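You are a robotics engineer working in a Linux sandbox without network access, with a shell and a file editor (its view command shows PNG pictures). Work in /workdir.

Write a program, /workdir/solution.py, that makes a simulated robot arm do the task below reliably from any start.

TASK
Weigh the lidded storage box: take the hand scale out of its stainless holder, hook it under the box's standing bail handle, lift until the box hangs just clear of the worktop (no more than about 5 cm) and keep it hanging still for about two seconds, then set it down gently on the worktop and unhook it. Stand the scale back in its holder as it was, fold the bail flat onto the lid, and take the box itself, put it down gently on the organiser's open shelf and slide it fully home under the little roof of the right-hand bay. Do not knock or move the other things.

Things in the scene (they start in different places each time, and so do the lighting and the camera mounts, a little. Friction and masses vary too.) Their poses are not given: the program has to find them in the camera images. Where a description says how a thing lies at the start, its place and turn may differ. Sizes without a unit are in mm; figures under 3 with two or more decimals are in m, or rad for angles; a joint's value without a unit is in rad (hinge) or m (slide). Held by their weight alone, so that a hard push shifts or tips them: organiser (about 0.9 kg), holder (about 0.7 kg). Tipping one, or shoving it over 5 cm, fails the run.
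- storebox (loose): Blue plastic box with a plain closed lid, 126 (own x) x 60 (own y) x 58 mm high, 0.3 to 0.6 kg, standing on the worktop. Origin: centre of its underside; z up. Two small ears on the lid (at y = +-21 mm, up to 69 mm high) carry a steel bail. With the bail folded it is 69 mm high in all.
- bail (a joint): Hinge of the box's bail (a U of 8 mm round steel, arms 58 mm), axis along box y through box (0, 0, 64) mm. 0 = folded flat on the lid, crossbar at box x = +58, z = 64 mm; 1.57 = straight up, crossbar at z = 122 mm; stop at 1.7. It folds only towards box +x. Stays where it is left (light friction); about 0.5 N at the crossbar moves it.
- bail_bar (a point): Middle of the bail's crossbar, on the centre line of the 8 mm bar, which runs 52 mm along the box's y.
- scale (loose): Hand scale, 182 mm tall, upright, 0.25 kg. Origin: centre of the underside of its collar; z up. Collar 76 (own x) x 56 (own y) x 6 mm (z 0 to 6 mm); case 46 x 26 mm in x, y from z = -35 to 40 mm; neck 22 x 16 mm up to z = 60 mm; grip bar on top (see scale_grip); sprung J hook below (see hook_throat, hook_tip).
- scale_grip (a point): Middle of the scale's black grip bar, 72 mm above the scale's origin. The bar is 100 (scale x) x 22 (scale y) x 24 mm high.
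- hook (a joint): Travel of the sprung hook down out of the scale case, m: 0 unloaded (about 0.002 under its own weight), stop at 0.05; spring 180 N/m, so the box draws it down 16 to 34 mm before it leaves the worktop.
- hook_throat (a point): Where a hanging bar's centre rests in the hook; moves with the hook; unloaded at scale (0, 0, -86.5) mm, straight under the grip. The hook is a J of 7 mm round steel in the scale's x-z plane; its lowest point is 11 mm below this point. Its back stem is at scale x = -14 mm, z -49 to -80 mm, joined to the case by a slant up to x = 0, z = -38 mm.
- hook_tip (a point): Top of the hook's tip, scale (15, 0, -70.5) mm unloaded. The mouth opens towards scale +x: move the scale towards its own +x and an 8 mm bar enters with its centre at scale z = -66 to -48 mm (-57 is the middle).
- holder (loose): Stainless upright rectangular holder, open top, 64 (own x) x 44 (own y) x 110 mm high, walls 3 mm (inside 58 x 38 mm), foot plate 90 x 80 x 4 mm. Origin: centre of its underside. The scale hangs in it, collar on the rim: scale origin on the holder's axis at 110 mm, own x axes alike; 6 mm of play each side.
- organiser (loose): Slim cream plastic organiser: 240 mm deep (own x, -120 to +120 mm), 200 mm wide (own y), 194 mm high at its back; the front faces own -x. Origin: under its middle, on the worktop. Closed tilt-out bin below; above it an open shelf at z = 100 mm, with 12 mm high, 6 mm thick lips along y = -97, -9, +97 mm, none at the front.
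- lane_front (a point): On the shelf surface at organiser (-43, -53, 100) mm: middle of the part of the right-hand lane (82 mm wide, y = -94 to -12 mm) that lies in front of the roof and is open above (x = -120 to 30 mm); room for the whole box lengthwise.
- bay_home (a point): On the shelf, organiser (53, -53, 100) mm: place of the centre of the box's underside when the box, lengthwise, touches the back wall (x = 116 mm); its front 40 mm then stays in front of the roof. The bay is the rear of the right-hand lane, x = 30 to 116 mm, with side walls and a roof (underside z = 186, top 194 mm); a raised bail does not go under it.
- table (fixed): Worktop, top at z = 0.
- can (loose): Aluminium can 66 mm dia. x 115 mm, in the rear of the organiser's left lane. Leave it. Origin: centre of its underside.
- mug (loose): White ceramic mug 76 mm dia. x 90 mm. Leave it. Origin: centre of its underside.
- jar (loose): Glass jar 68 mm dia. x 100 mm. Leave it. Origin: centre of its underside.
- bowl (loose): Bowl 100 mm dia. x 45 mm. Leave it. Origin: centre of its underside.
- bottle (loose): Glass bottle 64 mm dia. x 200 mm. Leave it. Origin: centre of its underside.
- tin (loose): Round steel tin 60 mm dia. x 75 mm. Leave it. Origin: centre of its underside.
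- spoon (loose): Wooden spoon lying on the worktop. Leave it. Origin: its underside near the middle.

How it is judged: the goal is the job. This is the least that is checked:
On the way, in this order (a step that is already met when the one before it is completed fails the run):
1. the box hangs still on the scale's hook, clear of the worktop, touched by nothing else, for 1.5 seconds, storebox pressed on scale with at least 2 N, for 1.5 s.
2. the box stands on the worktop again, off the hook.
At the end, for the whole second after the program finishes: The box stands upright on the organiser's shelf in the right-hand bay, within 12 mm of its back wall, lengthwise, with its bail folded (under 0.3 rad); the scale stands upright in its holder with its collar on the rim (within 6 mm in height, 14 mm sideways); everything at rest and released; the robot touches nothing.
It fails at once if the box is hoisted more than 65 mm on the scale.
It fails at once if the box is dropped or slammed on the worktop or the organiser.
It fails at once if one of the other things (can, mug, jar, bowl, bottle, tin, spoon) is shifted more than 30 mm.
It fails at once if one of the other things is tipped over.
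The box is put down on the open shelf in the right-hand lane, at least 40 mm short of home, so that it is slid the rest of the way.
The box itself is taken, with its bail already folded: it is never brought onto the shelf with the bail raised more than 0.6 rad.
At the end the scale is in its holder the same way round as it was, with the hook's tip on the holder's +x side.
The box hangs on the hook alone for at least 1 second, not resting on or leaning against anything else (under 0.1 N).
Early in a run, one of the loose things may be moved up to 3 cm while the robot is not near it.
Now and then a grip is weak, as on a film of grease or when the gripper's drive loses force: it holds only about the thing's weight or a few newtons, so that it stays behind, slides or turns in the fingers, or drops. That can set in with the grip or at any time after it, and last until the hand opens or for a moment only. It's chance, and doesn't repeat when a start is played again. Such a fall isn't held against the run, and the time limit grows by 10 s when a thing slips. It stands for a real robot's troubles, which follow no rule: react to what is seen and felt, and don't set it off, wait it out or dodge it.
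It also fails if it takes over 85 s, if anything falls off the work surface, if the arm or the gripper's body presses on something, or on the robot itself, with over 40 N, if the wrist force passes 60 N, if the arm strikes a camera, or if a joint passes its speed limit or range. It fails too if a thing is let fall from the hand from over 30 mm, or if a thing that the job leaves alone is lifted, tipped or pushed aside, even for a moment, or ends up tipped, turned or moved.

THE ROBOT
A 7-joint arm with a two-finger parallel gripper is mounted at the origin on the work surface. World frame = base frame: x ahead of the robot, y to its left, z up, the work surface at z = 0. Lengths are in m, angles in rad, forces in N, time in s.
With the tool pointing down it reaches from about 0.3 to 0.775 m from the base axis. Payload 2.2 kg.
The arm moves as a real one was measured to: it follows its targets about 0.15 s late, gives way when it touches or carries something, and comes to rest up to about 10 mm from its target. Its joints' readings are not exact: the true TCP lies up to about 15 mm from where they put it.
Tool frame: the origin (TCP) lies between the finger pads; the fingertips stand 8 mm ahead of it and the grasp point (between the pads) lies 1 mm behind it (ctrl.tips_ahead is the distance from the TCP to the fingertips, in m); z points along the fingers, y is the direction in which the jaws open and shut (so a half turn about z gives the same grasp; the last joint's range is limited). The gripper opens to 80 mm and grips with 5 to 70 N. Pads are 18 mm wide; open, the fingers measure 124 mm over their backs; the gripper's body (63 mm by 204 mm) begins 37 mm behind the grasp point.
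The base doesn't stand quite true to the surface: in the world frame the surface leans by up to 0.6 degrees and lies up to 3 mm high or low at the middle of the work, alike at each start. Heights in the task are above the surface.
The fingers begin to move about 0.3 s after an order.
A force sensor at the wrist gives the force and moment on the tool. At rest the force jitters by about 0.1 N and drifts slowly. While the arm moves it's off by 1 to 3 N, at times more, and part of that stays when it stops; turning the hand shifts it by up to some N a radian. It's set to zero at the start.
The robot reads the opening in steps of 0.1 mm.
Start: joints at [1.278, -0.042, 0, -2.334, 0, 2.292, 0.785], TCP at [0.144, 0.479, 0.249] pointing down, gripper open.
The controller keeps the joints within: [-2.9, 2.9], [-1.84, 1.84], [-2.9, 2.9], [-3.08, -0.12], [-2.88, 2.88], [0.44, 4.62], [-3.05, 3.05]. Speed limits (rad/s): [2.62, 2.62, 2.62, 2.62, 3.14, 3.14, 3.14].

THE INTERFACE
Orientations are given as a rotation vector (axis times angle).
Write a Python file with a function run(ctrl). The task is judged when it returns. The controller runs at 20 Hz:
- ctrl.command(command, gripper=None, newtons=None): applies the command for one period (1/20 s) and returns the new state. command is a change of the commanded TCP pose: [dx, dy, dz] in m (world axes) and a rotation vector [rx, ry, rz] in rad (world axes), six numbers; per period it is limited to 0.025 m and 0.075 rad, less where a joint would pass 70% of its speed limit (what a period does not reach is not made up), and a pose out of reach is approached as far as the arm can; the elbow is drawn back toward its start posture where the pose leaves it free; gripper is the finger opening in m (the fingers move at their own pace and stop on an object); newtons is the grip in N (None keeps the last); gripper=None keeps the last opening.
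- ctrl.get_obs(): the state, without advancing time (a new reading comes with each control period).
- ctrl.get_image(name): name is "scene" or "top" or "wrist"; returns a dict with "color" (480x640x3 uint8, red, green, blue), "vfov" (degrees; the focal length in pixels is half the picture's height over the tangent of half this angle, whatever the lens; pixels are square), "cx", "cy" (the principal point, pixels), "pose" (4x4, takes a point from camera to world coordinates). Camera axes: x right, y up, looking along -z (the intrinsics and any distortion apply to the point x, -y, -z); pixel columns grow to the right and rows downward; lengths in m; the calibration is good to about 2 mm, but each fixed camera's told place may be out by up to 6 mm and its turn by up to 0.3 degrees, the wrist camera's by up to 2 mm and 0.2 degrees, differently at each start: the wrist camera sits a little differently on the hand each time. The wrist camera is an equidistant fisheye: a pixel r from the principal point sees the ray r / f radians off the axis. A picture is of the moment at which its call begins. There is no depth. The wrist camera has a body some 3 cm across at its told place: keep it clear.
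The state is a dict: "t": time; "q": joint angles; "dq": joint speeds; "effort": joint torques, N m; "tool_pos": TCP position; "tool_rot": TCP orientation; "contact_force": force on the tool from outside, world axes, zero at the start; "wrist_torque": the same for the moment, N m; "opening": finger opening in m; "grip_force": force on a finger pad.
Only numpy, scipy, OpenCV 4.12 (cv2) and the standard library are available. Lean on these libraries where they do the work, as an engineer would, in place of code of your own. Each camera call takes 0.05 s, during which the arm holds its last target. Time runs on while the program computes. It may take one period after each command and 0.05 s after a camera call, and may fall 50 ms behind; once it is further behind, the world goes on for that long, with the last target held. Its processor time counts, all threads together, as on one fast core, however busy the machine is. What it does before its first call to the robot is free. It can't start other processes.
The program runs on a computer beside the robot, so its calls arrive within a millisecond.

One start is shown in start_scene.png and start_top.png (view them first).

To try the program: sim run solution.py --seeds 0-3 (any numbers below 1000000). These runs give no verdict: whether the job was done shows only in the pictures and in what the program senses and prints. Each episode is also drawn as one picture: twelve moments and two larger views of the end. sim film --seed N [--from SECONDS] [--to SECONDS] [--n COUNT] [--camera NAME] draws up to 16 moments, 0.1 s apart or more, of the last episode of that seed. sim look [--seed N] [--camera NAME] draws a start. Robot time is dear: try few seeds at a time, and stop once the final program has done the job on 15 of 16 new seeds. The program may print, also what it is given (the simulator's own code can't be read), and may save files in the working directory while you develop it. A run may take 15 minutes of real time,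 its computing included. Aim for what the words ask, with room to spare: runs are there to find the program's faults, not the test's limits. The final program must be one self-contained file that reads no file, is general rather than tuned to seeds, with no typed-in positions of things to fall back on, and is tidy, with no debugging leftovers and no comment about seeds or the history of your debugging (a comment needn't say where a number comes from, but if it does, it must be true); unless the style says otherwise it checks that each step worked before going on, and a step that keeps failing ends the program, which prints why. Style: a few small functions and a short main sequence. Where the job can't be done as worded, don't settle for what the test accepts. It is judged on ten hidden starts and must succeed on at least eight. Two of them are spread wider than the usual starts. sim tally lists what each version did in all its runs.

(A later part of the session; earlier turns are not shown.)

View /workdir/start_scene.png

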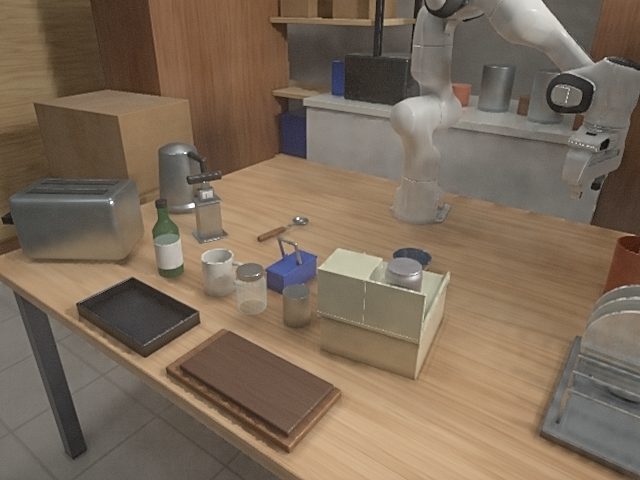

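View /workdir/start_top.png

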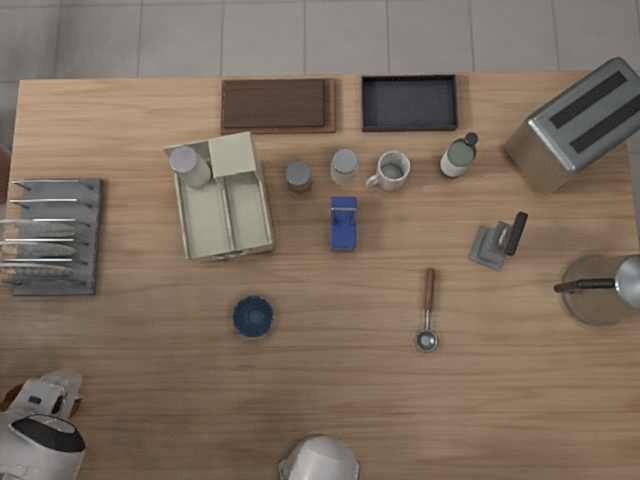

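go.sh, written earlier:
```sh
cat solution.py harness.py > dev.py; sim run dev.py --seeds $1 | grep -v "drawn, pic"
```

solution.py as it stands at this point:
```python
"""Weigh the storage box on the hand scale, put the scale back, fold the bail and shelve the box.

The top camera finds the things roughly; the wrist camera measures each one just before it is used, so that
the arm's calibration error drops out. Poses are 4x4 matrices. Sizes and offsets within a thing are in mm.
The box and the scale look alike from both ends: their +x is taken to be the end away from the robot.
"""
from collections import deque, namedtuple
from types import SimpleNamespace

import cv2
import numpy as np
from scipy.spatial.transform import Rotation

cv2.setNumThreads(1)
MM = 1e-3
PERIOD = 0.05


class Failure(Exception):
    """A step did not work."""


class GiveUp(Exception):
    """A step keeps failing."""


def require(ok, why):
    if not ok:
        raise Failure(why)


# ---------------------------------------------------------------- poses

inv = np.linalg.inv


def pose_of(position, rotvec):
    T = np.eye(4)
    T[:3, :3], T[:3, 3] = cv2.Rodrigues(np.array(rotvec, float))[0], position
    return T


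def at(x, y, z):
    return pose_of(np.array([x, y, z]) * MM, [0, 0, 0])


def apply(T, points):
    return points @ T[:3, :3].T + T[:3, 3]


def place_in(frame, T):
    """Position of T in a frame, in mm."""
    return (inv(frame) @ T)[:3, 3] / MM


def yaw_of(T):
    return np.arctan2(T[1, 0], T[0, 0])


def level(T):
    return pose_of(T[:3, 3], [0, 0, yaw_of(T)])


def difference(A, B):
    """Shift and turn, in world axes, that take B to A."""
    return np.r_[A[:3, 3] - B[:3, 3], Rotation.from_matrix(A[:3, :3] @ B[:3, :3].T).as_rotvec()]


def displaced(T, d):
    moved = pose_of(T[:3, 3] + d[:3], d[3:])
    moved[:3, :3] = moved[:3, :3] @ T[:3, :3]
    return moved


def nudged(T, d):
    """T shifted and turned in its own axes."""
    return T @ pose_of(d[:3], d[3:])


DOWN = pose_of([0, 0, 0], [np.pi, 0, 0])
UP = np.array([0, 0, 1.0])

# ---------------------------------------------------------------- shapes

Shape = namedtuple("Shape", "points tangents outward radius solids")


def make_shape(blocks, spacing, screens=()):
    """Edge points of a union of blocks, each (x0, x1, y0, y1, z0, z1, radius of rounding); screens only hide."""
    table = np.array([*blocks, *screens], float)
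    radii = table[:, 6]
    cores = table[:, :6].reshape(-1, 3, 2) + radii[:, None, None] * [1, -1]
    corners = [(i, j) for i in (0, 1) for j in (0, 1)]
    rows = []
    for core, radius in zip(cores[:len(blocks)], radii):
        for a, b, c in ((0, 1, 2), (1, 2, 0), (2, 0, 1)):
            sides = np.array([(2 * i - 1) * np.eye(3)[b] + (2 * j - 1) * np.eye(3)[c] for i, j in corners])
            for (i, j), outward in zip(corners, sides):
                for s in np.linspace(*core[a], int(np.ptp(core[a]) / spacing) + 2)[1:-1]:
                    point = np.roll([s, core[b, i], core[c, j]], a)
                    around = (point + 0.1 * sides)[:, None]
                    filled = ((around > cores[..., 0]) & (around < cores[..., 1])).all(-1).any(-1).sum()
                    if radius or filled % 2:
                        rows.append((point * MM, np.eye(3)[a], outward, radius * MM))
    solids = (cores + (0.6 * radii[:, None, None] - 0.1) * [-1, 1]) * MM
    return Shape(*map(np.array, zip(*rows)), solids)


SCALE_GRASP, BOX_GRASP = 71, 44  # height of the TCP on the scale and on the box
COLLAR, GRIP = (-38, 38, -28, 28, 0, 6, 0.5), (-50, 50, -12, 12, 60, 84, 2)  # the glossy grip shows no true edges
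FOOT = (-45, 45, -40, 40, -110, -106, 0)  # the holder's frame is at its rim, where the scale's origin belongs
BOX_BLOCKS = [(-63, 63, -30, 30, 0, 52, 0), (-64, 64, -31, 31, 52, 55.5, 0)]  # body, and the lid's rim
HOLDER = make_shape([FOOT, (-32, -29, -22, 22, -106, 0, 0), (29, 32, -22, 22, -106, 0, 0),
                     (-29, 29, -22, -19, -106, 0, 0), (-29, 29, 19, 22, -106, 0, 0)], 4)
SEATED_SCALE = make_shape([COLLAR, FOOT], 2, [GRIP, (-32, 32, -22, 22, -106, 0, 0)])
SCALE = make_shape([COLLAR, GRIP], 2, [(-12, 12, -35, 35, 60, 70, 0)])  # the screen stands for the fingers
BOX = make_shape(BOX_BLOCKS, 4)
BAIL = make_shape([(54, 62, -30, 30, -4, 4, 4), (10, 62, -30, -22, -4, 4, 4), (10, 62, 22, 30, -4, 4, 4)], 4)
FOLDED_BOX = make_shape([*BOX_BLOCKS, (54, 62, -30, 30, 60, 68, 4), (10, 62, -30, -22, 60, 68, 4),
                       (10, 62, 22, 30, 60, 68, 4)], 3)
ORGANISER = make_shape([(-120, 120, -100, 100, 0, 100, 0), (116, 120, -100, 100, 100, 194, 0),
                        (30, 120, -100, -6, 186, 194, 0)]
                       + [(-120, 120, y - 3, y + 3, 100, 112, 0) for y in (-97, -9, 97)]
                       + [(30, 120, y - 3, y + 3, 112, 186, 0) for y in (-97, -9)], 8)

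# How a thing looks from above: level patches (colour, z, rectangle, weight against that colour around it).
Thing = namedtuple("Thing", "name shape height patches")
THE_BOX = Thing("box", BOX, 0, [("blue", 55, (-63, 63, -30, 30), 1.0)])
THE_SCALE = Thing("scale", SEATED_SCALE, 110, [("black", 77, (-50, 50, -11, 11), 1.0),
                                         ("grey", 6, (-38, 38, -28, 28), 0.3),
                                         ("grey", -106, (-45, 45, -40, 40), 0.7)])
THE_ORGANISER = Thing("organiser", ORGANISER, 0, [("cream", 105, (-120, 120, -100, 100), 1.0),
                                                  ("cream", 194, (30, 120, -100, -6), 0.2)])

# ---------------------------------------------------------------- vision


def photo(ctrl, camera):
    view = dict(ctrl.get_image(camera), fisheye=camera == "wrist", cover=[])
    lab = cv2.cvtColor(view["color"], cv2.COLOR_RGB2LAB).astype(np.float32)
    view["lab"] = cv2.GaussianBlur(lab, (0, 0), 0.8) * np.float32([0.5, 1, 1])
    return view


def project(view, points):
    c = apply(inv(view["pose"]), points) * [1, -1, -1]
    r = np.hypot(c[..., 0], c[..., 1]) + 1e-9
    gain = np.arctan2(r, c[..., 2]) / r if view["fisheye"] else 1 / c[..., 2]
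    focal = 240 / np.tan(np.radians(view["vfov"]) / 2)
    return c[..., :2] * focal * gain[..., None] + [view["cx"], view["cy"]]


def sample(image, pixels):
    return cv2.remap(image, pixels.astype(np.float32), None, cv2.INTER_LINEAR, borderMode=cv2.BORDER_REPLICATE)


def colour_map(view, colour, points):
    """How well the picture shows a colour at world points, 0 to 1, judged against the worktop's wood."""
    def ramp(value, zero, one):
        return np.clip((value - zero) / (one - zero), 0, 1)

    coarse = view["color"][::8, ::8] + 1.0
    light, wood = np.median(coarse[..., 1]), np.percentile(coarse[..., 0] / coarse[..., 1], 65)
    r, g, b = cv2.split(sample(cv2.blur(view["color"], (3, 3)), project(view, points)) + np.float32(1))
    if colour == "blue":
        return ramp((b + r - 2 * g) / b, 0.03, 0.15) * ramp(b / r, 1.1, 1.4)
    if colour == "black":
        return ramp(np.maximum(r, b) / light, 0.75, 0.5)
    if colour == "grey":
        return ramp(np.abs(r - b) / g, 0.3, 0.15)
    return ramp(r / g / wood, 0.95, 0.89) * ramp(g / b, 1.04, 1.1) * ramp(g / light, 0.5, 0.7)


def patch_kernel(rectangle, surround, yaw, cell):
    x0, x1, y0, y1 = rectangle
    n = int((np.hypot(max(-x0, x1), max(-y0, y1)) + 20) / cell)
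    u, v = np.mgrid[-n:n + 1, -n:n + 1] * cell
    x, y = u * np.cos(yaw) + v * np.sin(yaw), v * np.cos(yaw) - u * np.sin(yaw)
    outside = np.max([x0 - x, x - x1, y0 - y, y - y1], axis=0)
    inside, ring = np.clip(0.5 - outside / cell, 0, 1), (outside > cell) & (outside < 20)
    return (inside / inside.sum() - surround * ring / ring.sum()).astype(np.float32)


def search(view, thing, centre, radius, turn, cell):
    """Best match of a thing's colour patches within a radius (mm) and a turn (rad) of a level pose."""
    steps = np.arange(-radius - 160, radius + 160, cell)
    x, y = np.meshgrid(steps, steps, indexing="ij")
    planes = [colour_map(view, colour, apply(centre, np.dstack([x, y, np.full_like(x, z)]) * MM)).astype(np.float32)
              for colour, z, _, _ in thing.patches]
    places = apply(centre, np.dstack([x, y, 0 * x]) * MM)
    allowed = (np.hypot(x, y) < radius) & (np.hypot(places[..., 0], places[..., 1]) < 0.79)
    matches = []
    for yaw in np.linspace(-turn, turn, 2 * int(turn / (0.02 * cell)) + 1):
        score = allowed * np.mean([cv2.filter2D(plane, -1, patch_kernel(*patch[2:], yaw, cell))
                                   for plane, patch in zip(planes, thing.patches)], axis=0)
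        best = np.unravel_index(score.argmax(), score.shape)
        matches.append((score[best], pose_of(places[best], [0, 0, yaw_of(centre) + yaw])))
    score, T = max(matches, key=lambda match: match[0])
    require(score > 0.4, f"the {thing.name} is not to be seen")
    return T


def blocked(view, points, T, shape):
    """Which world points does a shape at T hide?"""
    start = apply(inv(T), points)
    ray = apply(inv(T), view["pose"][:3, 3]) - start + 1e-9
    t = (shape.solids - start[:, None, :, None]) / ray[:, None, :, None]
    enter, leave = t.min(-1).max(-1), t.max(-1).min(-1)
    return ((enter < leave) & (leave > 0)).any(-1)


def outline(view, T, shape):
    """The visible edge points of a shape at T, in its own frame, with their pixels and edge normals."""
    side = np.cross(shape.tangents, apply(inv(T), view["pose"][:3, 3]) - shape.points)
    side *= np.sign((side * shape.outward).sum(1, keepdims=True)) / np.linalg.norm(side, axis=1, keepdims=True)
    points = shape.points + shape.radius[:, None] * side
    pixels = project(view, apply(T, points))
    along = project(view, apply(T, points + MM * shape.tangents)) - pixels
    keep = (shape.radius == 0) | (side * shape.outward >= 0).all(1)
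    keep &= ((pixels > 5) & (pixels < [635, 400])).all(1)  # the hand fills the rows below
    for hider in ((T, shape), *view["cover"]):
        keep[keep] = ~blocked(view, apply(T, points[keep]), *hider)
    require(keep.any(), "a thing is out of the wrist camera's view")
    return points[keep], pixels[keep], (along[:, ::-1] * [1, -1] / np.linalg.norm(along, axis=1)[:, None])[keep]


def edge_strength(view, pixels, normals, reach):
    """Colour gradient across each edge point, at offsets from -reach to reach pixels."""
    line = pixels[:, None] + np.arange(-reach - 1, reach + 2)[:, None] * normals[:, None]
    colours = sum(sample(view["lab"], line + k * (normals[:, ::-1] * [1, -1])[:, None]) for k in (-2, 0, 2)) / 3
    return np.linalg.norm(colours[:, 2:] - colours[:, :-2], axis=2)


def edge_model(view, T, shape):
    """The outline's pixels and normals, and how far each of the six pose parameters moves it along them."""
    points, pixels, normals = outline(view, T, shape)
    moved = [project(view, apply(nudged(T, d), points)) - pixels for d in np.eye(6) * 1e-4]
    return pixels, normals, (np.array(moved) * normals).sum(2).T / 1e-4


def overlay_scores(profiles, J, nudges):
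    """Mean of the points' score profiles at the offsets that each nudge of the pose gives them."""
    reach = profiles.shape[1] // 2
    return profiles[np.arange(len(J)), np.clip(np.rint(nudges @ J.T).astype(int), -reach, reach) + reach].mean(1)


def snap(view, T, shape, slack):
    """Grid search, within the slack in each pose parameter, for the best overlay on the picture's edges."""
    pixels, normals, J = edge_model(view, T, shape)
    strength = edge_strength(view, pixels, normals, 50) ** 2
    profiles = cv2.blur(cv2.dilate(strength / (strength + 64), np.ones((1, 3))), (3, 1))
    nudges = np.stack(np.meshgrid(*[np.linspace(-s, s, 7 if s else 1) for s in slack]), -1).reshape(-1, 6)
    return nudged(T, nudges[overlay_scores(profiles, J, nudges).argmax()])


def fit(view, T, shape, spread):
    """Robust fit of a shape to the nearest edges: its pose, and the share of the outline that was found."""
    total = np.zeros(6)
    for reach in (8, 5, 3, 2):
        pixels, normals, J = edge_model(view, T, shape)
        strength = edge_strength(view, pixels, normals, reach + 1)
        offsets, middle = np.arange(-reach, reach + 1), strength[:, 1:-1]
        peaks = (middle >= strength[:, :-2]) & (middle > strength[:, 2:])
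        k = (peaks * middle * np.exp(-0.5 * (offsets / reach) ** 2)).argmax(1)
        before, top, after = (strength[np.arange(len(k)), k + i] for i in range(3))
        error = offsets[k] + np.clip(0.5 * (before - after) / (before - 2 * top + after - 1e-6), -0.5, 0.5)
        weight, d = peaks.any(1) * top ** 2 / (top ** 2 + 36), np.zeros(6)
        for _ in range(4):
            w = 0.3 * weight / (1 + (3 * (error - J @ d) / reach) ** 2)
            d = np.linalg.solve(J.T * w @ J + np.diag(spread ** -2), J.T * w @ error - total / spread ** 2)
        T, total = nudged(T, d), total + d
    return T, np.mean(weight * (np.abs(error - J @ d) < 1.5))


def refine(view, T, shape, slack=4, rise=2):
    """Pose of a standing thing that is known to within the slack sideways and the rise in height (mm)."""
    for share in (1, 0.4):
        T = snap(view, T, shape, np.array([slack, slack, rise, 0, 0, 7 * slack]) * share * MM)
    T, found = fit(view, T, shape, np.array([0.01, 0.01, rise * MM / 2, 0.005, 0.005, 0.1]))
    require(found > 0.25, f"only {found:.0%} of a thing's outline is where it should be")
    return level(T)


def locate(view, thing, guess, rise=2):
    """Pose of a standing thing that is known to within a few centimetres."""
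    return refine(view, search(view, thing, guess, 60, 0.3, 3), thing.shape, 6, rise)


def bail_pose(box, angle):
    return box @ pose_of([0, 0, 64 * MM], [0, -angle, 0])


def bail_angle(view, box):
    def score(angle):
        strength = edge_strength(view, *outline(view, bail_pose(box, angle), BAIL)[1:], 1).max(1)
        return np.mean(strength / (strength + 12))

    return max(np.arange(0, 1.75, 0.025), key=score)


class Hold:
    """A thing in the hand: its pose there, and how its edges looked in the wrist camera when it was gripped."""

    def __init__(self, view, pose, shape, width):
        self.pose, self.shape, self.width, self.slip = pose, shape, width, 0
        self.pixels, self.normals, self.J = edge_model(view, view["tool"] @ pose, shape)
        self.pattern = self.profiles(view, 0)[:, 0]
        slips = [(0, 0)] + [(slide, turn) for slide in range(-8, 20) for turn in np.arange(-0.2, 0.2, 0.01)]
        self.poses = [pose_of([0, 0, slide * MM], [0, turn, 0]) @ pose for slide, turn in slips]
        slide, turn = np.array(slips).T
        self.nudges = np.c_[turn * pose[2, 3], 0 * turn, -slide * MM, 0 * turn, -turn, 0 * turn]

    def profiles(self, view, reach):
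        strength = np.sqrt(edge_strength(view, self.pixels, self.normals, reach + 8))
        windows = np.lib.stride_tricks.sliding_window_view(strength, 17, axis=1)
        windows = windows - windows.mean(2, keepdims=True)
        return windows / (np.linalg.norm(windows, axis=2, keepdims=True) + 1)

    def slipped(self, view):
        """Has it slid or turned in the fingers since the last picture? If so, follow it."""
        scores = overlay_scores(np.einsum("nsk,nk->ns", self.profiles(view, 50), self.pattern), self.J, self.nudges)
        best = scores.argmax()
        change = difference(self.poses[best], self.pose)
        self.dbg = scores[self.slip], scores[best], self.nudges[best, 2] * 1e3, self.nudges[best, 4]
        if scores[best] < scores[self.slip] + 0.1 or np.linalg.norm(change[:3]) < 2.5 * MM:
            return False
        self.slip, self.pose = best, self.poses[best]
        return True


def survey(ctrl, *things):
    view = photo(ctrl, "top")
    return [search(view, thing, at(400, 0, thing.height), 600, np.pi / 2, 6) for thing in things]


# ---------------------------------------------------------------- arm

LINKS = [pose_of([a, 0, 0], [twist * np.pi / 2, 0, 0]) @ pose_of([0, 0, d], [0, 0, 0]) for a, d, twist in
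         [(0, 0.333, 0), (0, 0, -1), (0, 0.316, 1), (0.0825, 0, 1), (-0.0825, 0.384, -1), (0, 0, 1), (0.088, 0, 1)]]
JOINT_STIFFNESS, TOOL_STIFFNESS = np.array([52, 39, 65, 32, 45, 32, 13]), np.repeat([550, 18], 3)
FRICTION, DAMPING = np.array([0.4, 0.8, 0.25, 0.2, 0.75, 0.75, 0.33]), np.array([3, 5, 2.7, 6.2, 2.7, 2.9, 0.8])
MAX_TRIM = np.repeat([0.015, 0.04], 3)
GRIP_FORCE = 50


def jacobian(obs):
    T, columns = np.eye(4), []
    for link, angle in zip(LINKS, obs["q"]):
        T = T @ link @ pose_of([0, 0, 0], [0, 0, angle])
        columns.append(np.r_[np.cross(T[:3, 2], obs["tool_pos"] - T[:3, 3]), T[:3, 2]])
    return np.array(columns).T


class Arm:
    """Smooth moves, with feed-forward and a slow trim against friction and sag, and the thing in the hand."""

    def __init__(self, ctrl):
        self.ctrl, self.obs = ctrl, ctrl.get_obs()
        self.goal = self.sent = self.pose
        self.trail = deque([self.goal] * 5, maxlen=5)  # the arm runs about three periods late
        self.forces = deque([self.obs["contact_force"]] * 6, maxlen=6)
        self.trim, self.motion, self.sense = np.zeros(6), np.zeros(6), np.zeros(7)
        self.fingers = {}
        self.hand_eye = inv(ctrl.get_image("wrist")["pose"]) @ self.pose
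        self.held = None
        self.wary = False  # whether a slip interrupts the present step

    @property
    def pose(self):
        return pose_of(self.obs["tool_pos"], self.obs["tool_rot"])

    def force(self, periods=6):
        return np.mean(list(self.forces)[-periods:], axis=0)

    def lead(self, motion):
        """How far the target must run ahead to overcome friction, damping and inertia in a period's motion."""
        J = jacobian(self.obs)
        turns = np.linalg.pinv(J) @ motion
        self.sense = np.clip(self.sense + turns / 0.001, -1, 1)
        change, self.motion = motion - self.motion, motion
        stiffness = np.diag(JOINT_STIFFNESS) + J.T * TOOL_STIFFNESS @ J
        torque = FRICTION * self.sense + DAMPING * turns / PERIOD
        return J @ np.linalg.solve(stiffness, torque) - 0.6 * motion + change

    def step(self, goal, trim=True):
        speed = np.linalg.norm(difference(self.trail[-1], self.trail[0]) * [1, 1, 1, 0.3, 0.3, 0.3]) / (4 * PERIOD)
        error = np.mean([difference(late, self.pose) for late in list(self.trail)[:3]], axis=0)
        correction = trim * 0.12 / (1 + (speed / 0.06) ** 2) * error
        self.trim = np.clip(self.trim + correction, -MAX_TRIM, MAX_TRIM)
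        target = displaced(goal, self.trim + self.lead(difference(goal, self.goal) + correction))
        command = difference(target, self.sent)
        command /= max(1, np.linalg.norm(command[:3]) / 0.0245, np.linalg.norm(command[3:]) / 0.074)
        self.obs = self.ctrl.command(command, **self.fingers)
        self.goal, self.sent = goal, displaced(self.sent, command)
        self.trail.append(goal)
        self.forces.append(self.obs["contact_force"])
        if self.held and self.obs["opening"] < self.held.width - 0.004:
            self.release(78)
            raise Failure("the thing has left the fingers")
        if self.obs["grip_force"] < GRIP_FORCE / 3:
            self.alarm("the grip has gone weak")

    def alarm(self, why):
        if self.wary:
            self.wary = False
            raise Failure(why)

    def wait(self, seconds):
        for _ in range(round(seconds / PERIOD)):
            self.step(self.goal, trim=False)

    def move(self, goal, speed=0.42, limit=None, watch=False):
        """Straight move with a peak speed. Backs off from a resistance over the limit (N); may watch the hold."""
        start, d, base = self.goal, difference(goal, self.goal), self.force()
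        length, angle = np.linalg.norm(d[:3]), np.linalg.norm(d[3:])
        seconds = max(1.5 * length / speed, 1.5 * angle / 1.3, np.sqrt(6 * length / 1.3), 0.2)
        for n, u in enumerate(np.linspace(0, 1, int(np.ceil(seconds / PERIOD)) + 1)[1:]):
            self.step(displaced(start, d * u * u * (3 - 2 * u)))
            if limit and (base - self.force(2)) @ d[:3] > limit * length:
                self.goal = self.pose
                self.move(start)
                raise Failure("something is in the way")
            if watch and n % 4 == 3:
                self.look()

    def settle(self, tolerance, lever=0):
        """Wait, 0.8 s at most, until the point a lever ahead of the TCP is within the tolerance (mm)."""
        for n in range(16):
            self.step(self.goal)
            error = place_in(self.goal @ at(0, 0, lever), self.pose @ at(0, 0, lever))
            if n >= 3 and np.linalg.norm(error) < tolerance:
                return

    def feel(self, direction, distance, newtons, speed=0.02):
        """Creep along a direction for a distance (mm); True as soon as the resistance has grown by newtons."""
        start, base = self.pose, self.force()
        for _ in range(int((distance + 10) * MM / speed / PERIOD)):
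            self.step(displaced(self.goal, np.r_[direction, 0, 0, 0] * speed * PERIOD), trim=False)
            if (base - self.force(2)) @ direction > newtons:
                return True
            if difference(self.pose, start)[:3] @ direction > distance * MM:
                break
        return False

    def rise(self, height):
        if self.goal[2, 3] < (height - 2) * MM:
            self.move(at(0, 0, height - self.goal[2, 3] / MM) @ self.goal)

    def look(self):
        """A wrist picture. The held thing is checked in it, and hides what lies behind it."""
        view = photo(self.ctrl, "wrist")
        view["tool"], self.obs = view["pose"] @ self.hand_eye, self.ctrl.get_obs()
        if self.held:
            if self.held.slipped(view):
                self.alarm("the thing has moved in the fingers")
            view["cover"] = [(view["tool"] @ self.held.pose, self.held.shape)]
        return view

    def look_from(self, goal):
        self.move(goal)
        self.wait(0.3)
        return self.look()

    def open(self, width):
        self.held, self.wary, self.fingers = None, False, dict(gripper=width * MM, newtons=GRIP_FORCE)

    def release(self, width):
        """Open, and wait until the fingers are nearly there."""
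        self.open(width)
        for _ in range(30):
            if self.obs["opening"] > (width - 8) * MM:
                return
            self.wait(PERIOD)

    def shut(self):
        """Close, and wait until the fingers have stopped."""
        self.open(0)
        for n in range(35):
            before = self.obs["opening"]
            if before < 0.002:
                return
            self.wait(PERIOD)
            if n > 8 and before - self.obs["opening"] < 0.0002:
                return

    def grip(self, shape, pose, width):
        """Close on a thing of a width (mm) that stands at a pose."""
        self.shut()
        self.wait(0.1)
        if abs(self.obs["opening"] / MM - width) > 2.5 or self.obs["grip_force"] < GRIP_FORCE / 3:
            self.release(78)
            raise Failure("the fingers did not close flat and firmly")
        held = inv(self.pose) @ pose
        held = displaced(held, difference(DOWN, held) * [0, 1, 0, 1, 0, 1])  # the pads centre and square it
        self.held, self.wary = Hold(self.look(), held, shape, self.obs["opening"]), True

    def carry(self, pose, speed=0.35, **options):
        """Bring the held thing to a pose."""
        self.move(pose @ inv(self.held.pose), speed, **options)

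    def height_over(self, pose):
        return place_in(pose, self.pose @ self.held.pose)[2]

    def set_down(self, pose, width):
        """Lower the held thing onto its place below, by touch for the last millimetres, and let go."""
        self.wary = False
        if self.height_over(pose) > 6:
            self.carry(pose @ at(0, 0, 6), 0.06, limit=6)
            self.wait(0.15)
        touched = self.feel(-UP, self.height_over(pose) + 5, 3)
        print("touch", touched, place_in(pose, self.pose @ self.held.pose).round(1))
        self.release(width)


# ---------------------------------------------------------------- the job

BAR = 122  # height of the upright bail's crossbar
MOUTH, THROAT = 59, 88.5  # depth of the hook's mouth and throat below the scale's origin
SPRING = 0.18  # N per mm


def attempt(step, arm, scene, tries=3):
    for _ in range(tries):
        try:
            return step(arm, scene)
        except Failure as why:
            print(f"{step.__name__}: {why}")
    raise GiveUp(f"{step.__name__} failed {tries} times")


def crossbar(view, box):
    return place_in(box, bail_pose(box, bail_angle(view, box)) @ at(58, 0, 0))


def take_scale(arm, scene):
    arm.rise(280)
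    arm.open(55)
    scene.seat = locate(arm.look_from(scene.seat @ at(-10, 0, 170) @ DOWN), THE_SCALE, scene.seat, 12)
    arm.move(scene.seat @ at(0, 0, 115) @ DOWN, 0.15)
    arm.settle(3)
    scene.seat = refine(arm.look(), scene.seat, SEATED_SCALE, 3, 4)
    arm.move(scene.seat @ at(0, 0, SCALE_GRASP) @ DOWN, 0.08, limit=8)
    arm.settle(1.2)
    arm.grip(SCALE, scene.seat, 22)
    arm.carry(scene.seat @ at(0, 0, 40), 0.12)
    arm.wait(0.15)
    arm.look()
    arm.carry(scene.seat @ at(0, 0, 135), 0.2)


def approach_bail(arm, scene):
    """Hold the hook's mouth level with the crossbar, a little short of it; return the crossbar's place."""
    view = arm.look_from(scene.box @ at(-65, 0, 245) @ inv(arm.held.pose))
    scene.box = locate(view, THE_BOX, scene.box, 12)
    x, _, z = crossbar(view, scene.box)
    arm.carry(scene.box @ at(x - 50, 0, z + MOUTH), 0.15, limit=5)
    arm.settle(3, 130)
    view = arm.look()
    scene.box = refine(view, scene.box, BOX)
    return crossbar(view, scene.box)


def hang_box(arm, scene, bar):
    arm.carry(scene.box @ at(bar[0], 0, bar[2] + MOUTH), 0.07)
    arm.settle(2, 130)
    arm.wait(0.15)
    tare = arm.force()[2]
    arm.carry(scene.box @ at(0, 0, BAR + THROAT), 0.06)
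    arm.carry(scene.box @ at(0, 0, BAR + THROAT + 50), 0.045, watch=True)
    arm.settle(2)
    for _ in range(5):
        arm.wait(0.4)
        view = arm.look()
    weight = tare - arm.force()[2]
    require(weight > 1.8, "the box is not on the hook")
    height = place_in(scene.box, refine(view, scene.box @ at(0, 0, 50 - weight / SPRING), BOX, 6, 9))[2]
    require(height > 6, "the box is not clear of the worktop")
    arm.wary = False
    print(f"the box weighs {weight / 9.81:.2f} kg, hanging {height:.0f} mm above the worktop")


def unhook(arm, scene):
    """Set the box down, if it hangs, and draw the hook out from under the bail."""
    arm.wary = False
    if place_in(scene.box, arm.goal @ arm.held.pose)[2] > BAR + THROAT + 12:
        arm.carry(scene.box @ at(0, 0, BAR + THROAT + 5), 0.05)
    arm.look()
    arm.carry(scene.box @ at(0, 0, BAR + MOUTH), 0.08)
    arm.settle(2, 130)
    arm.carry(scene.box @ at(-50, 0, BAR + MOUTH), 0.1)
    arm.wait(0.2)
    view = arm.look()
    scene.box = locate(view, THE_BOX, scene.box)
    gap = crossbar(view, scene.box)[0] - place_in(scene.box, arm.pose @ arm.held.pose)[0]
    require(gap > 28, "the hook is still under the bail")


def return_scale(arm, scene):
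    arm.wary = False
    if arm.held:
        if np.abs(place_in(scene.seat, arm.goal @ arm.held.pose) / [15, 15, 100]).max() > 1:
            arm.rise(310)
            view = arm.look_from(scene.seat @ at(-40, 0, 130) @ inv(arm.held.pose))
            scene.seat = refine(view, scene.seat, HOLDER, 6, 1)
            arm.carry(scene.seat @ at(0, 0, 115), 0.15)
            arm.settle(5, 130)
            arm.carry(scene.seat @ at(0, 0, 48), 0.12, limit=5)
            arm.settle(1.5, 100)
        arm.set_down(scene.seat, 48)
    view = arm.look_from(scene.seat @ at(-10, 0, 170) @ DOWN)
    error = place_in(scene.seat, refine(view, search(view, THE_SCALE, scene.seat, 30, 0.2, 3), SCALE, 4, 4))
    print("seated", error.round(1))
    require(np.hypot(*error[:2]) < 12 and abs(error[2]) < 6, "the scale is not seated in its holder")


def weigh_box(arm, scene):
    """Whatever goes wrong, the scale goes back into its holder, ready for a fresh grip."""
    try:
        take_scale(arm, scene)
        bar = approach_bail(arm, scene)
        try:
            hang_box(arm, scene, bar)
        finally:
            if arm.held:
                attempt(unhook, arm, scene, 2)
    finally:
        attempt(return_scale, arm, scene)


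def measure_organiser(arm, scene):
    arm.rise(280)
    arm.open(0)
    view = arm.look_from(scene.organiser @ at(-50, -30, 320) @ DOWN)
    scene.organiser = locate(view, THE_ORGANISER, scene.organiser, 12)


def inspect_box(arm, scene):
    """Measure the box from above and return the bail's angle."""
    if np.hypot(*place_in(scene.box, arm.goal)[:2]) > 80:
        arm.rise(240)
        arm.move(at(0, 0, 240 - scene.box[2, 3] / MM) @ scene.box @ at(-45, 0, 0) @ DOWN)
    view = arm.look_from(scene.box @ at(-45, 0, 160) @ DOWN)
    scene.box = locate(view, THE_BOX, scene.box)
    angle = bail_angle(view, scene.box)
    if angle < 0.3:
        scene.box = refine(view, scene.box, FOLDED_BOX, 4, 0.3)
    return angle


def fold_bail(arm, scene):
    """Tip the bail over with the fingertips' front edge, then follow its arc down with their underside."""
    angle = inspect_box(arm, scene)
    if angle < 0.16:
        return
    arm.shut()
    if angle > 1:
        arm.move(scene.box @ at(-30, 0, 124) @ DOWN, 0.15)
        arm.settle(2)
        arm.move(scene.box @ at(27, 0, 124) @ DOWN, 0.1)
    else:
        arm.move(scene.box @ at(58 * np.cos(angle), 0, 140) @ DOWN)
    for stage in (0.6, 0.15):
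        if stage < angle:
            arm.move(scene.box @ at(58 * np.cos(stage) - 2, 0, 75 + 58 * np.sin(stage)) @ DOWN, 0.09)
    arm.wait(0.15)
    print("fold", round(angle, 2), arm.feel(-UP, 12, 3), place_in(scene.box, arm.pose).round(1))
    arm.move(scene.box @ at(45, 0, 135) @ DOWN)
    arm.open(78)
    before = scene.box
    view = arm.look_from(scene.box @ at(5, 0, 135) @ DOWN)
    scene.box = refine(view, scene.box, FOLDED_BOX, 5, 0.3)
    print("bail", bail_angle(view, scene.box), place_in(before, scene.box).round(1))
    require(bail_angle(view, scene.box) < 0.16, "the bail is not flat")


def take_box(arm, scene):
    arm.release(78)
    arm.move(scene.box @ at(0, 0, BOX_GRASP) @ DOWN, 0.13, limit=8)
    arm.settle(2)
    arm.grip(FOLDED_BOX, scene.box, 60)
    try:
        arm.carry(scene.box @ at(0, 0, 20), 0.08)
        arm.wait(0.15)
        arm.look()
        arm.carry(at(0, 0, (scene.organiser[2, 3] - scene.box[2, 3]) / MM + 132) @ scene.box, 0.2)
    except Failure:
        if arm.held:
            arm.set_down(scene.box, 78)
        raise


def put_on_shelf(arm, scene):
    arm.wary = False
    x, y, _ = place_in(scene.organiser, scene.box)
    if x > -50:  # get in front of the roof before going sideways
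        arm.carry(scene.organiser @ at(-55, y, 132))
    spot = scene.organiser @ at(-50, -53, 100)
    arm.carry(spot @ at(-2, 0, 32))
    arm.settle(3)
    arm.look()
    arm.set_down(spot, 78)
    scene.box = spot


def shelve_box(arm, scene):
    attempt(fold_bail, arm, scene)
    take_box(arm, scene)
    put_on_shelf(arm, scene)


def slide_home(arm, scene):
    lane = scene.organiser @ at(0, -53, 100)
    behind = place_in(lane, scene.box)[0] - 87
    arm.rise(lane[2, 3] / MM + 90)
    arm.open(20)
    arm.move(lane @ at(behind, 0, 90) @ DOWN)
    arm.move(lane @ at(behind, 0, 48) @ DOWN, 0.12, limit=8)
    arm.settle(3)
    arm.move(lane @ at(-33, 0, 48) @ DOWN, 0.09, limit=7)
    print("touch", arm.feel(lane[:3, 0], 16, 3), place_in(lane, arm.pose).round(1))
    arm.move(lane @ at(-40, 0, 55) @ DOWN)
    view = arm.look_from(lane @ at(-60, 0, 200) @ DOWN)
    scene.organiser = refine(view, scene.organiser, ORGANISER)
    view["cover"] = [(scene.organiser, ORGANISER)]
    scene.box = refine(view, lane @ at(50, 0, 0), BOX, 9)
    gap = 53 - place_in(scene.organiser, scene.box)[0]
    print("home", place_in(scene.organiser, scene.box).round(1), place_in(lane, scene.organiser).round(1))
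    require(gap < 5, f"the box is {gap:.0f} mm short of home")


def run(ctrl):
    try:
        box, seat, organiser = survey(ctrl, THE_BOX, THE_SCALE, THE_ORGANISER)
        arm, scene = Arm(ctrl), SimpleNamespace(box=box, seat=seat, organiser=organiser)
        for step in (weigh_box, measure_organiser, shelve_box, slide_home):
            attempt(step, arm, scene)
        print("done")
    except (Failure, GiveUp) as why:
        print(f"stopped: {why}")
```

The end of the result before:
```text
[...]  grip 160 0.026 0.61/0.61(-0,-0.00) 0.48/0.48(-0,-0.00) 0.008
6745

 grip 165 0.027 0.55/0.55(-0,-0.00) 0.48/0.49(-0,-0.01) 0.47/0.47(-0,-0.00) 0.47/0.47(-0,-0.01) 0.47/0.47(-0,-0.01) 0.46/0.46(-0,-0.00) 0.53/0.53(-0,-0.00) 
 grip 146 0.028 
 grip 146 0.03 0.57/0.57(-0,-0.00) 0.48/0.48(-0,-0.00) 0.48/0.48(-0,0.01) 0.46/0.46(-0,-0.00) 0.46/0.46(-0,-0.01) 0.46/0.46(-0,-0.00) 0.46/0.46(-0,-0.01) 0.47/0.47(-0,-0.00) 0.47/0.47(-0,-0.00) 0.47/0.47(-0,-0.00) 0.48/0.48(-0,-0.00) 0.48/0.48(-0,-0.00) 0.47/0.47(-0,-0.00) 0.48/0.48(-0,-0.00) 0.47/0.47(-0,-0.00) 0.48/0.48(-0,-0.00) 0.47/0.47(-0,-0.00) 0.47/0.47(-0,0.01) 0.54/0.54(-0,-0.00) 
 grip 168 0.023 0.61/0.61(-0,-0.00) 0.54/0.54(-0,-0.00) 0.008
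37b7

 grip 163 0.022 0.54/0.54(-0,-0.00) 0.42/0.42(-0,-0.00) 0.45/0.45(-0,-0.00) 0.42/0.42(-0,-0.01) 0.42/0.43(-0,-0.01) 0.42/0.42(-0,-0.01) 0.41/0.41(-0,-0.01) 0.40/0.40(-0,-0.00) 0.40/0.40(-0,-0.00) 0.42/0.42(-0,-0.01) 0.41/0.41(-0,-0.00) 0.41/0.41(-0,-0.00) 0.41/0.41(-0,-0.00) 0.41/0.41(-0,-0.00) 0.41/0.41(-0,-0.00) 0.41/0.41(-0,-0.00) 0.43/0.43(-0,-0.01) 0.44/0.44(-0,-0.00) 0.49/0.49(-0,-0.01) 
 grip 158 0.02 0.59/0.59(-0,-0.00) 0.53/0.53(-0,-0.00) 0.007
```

```bash
cd /workdir; python3 - <<'E'
s=open('solution.py').read()
s=s.replace("n % 4 == 3","n % 2").replace("0.045, watch=True","0.035, watch=True")
open('solution.py','w').write(s)
E
cat > mt.py <<'E'

def run(ctrl):
    np.set_printoptions(precision=1,suppress=True)
    seat,=survey(ctrl,THE_SCALE); arm=Arm(ctrl); arm.rise(280); arm.open(40)
    seat=locate(arm.look_from(seat@at(-10,0,170)@DOWN),THE_SCALE,seat,12)
    G=seat@at(0,0,71)@DOWN; arm.move(seat@at(0,0,115)@DOWN,.15); arm.settle(2); arm.move(G,.08); arm.settle(1)
    v=arm.look(); H=Hold(v,inv(v['tool'])@seat,SCALE,0); P0=H.pose
    for dz,th in((2,0),(4,0),(7,0),(12,0),(5,.05),(0,.05),(0,-.12)):
        arm.move(G@pose_of([0,0,-dz*MM],[0,th,0])); arm.settle(.5); v=arm.look(); H.slip,H.pose=0,P0
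        r=H.slipped(v); print(dz,th,r,np.round(H.dbg,2).tolist(),'hook err',place_in(seat@at(0,0,-60),v['tool']@H.pose@at(0,0,-60)))
E
cat solution.py mt.py > dev2.py; sim run dev2.py --seeds 4;  sh go.sh 4-11
```

```text
seed 4: ran (14.46 s, 0.41 s of it while the program computed)
  peaks (forces smoothed over 0.04 s; joint_speed as a share of its limit): {'wrist_N': 1.92, 'joint_speed': 0.35}
  printed:
    2 0 True [-0.06, 0.22, -10.0, -0.14] hook err [18.9 -2.2 -7.1]
    4 0 False [0.24, 0.27, -3.0, 0.01] hook err [ 0.4 -1.6  3.4]
    7 0 True [0.16, 0.49, -5.0, -0.0] hook err [ 0.2 -0.7  1.6]
    12 0 True [-0.07, 0.21, -13.0, 0.02] hook err [-3.1  0.1 -1.7]
    5 0.05 True [0.17, 0.43, -5.0, -0.03] hook err [10.5 -0.5  0.2]
    0 0.05 False [0.48, 0.49, 1.0, 0.06] hook err [ 7.7 -0.6 -0.5]
    0 -0.12 False [0.2, 0.21, -4.0, -0.11] hook err [-16.7  -1.5   0.6]
seed 4 drawn, picture: /workdir/pics/film_36_4.png
1 run
seed 4: ran (65.22 s, 1.57 s of it while the program computed)
  peaks (forces smoothed over 0.04 s; joint_speed as a share of its limit): {'wrist_N': 8.11, 'joint_speed': 0.36}
  printed:
    [8.4] touch False [ 0.7  1.9 -4.9]
    [10.0] seated [-1.5 -2.  -3. ]
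    [10.0] weigh_box: the grip has gone weak
    [25.8] the box weighs 0.39 kg, hanging 37 mm above the worktop
    [34.9] touch True [0.5 0.4 1.3]
    [36.4] seated [-1.3 -1.  -3.2]
    [44.5] fold 1.6 True [53.7 -0.2 78.9]
    [45.8] bail 0.025 [-0.6 -0.2 -0.4]
    [48.8] touch False [ 0.   1.1 -5.6]
    [49.3] shelve_box: the grip has gone weak
    [57.4] touch True [-1.4 -1.4 -4. ]
    [62.2] touch True [-24.5  -0.3  49.2]
    [63.7] home [ 51.5 -57.5  99.4] [  -1.    53.7 -100.2]
    [63.7] done
    [63.7] log 7dad
seed 5: ran (32.08 s, 1.03 s of it while the program computed)
  peaks (forces smoothed over 0.04 s; joint_speed as a share of its limit): {'wrist_N': 7.24, 'joint_speed': 0.3}
  printed:
    [19.0] the box weighs 0.47 kg, hanging 28 mm above the worktop
    [27.9] touch True [ 0.3  0.6 -0.4]
    [29.5] seated [-5.  -3.5 -9.2]
    [29.5] return_scale: the scale is not seated in its holder
    [30.0] seated [-3.1 -0.8 -6.3]
    [30.0] return_scale: the scale is not seated in its holder
    [30.6] seated [ -5.5  -2.3 -10.2]
    [30.6] return_scale: the scale is not seated in its holder
    [30.6] stopped: return_scale failed 3 times
    [30.6] log a932
seed 6: ran (55.38 s, 1.38 s of it while the program computed)
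  peaks (forces smoothed over 0.04 s; joint_speed as a share of its limit): {'wrist_N': 9.68, 'joint_speed': 0.43}
  printed:
    [20.2] the box weighs 0.58 kg, hanging 17 mm above the worktop
    [29.6] touch True [-0.4  1.2  0.3]
    [31.1] seated [-2.3 -1.6 -5. ]
    [39.2] fold 1.55 True [53.4  1.1 76.3]
    [40.5] bail 0.0 [-0.4 -0.4  0.2]
    [47.4] touch True [-1.5 -1.4  0.6]
    [52.4] touch True [-22.4  -0.4  49.1]
    [53.9] home [ 52.3 -58.  103.2] [  -0.7   53.6 -101. ]
    [53.9] done
    [53.9] log 9272
seed 7: ran (69.33 s, 1.53 s of it while the program computed)
  peaks (forces smoothed over 0.04 s; joint_speed as a share of its limit): {'wrist_N': 8.6, 'joint_speed': 0.51}
  printed:
    [9.0] touch False [ 0.2 -0.5 -4.5]
    [10.6] seated [-0.4 -3.6 -2. ]
    [10.6] weigh_box: the grip has gone weak
    [14.9] touch False [ 0.1 -0.  -5.7]
    [16.5] seated [-0.  -2.8 -2.2]
    [16.5] weigh_box: the grip has gone weak
    [32.3] the box weighs 0.55 kg, hanging 25 mm above the worktop
    [41.5] touch True [0.3 0.7 0.8]
    [43.0] seated [-0.4 -0.8 -3.4]
    [52.5] fold 1.55 True [53.   0.2 76.7]
    [53.8] bail 0.0 [-0.7 -1.3 -0.2]
    [61.5] touch True [ 0.5 -3.1 -0.4]
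    [66.3] touch True [-24.2  -0.2  49.1]
    [67.8] home [ 51.7 -58.7  99.8] [  -1.2   53.4 -100.7]
    [67.8] done
    [67.8] log fef5
seed 8: ran (57.5 s, 1.1 s of it while the program computed)
  peaks (forces smoothed over 0.04 s; joint_speed as a share of its limit): {'wrist_N': 12.36, 'joint_speed': 0.5}
  printed:
    [20.2] the box weighs 0.47 kg, hanging 31 mm above the worktop
    [29.2] touch True [0.3 1.  0.8]
    [30.8] seated [-0.4 -0.9 -1.3]
    [40.4] fold 1.6 True [53.   0.2 76.8]
    [41.7] bail 0.025 [-0.5 -0.7  0.1]
    [49.6] touch True [ 0.1 -2.6  0. ]
    [54.5] touch True [-23.9  -0.3  50.6]
    [56.0] home [ 51.5 -59.   99.6] [  -1.4   53.8 -100.3]
    [56.0] done
    [56.0] log 9e0d
seed 9: ran (56.74 s, 1.24 s of it while the program computed)
  peaks (forces smoothed over 0.04 s; joint_speed as a share of its limit): {'wrist_N': 11.07, 'joint_speed': 0.37}
  printed:
    [19.9] the box weighs 0.53 kg, hanging 25 mm above the worktop
    [29.4] touch True [-0.3  0.9  0.8]
    [31.0] seated [-1.8 -1.9 -4. ]
    [40.1] fold 1.58 True [52.9 -0.  76.7]
    [41.4] bail 0.025 [-0.6 -0.8 -0.5]
    [48.9] touch True [-0.8 -2.2 -0.4]
    [53.8] touch True [-24.3  -0.8  49.3]
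    [55.3] home [ 51.1 -60.2 101. ] [  -1.1   54.1 -100.3]
    [55.3] done
    [55.3] log d976
seed 10: ran (53.86 s, 1.16 s of it while the program computed)
  peaks (forces smoothed over 0.04 s; joint_speed as a share of its limit): {'wrist_N': 10.62, 'joint_speed': 0.32}
  printed:
    [19.3] the box weighs 0.46 kg, hanging 29 mm above the worktop
    [28.2] touch True [-0.1  0.3  1.3]
    [29.7] seated [-2.1 -3.2 -4.8]
    [37.5] fold 1.6 True [53.6 -0.8 77.6]
    [38.9] bail 0.025 [-0.8 -1.2  0.3]
    [46.0] touch True [-1.2 -1.9  0. ]
    [50.9] touch True [-23.2  -0.3  49.9]
    [52.4] home [ 51.8 -56.8 101.7] [  -1.1   53.7 -100.4]
    [52.4] done
    [52.4] log e356
seed 11: ran (62.75 s, 1.35 s of it while the program computed)
  peaks (forces smoothed over 0.04 s; joint_speed as a share of its limit): {'wrist_N': 10.16, 'joint_speed': 0.48}
  printed:
    [21.3] the box weighs 0.56 kg, hanging 26 mm above the worktop
    [31.1] touch True [-0.6  0.3  1. ]
    [32.6] seated [-2.3 -0.8 -3.4]
    [41.0] fold 1.5 True [53.8 -0.3 77.8]
    [42.3] bail 0.025 [-0.4  0.6  0.1]
    [46.1] touch True [-3.9  0.4  1.1]
    [46.5] shelve_box: the thing has moved in the fingers
    [54.8] touch True [-1.4 -1.2 -1.8]
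    [59.8] touch True [-22.3   0.3  49.1]
    [61.3] home [ 51.5 -59.4 100.1] [  -0.8   54.7 -100.9]
    [61.3] done
    [61.3] log 1bad
8 run
```

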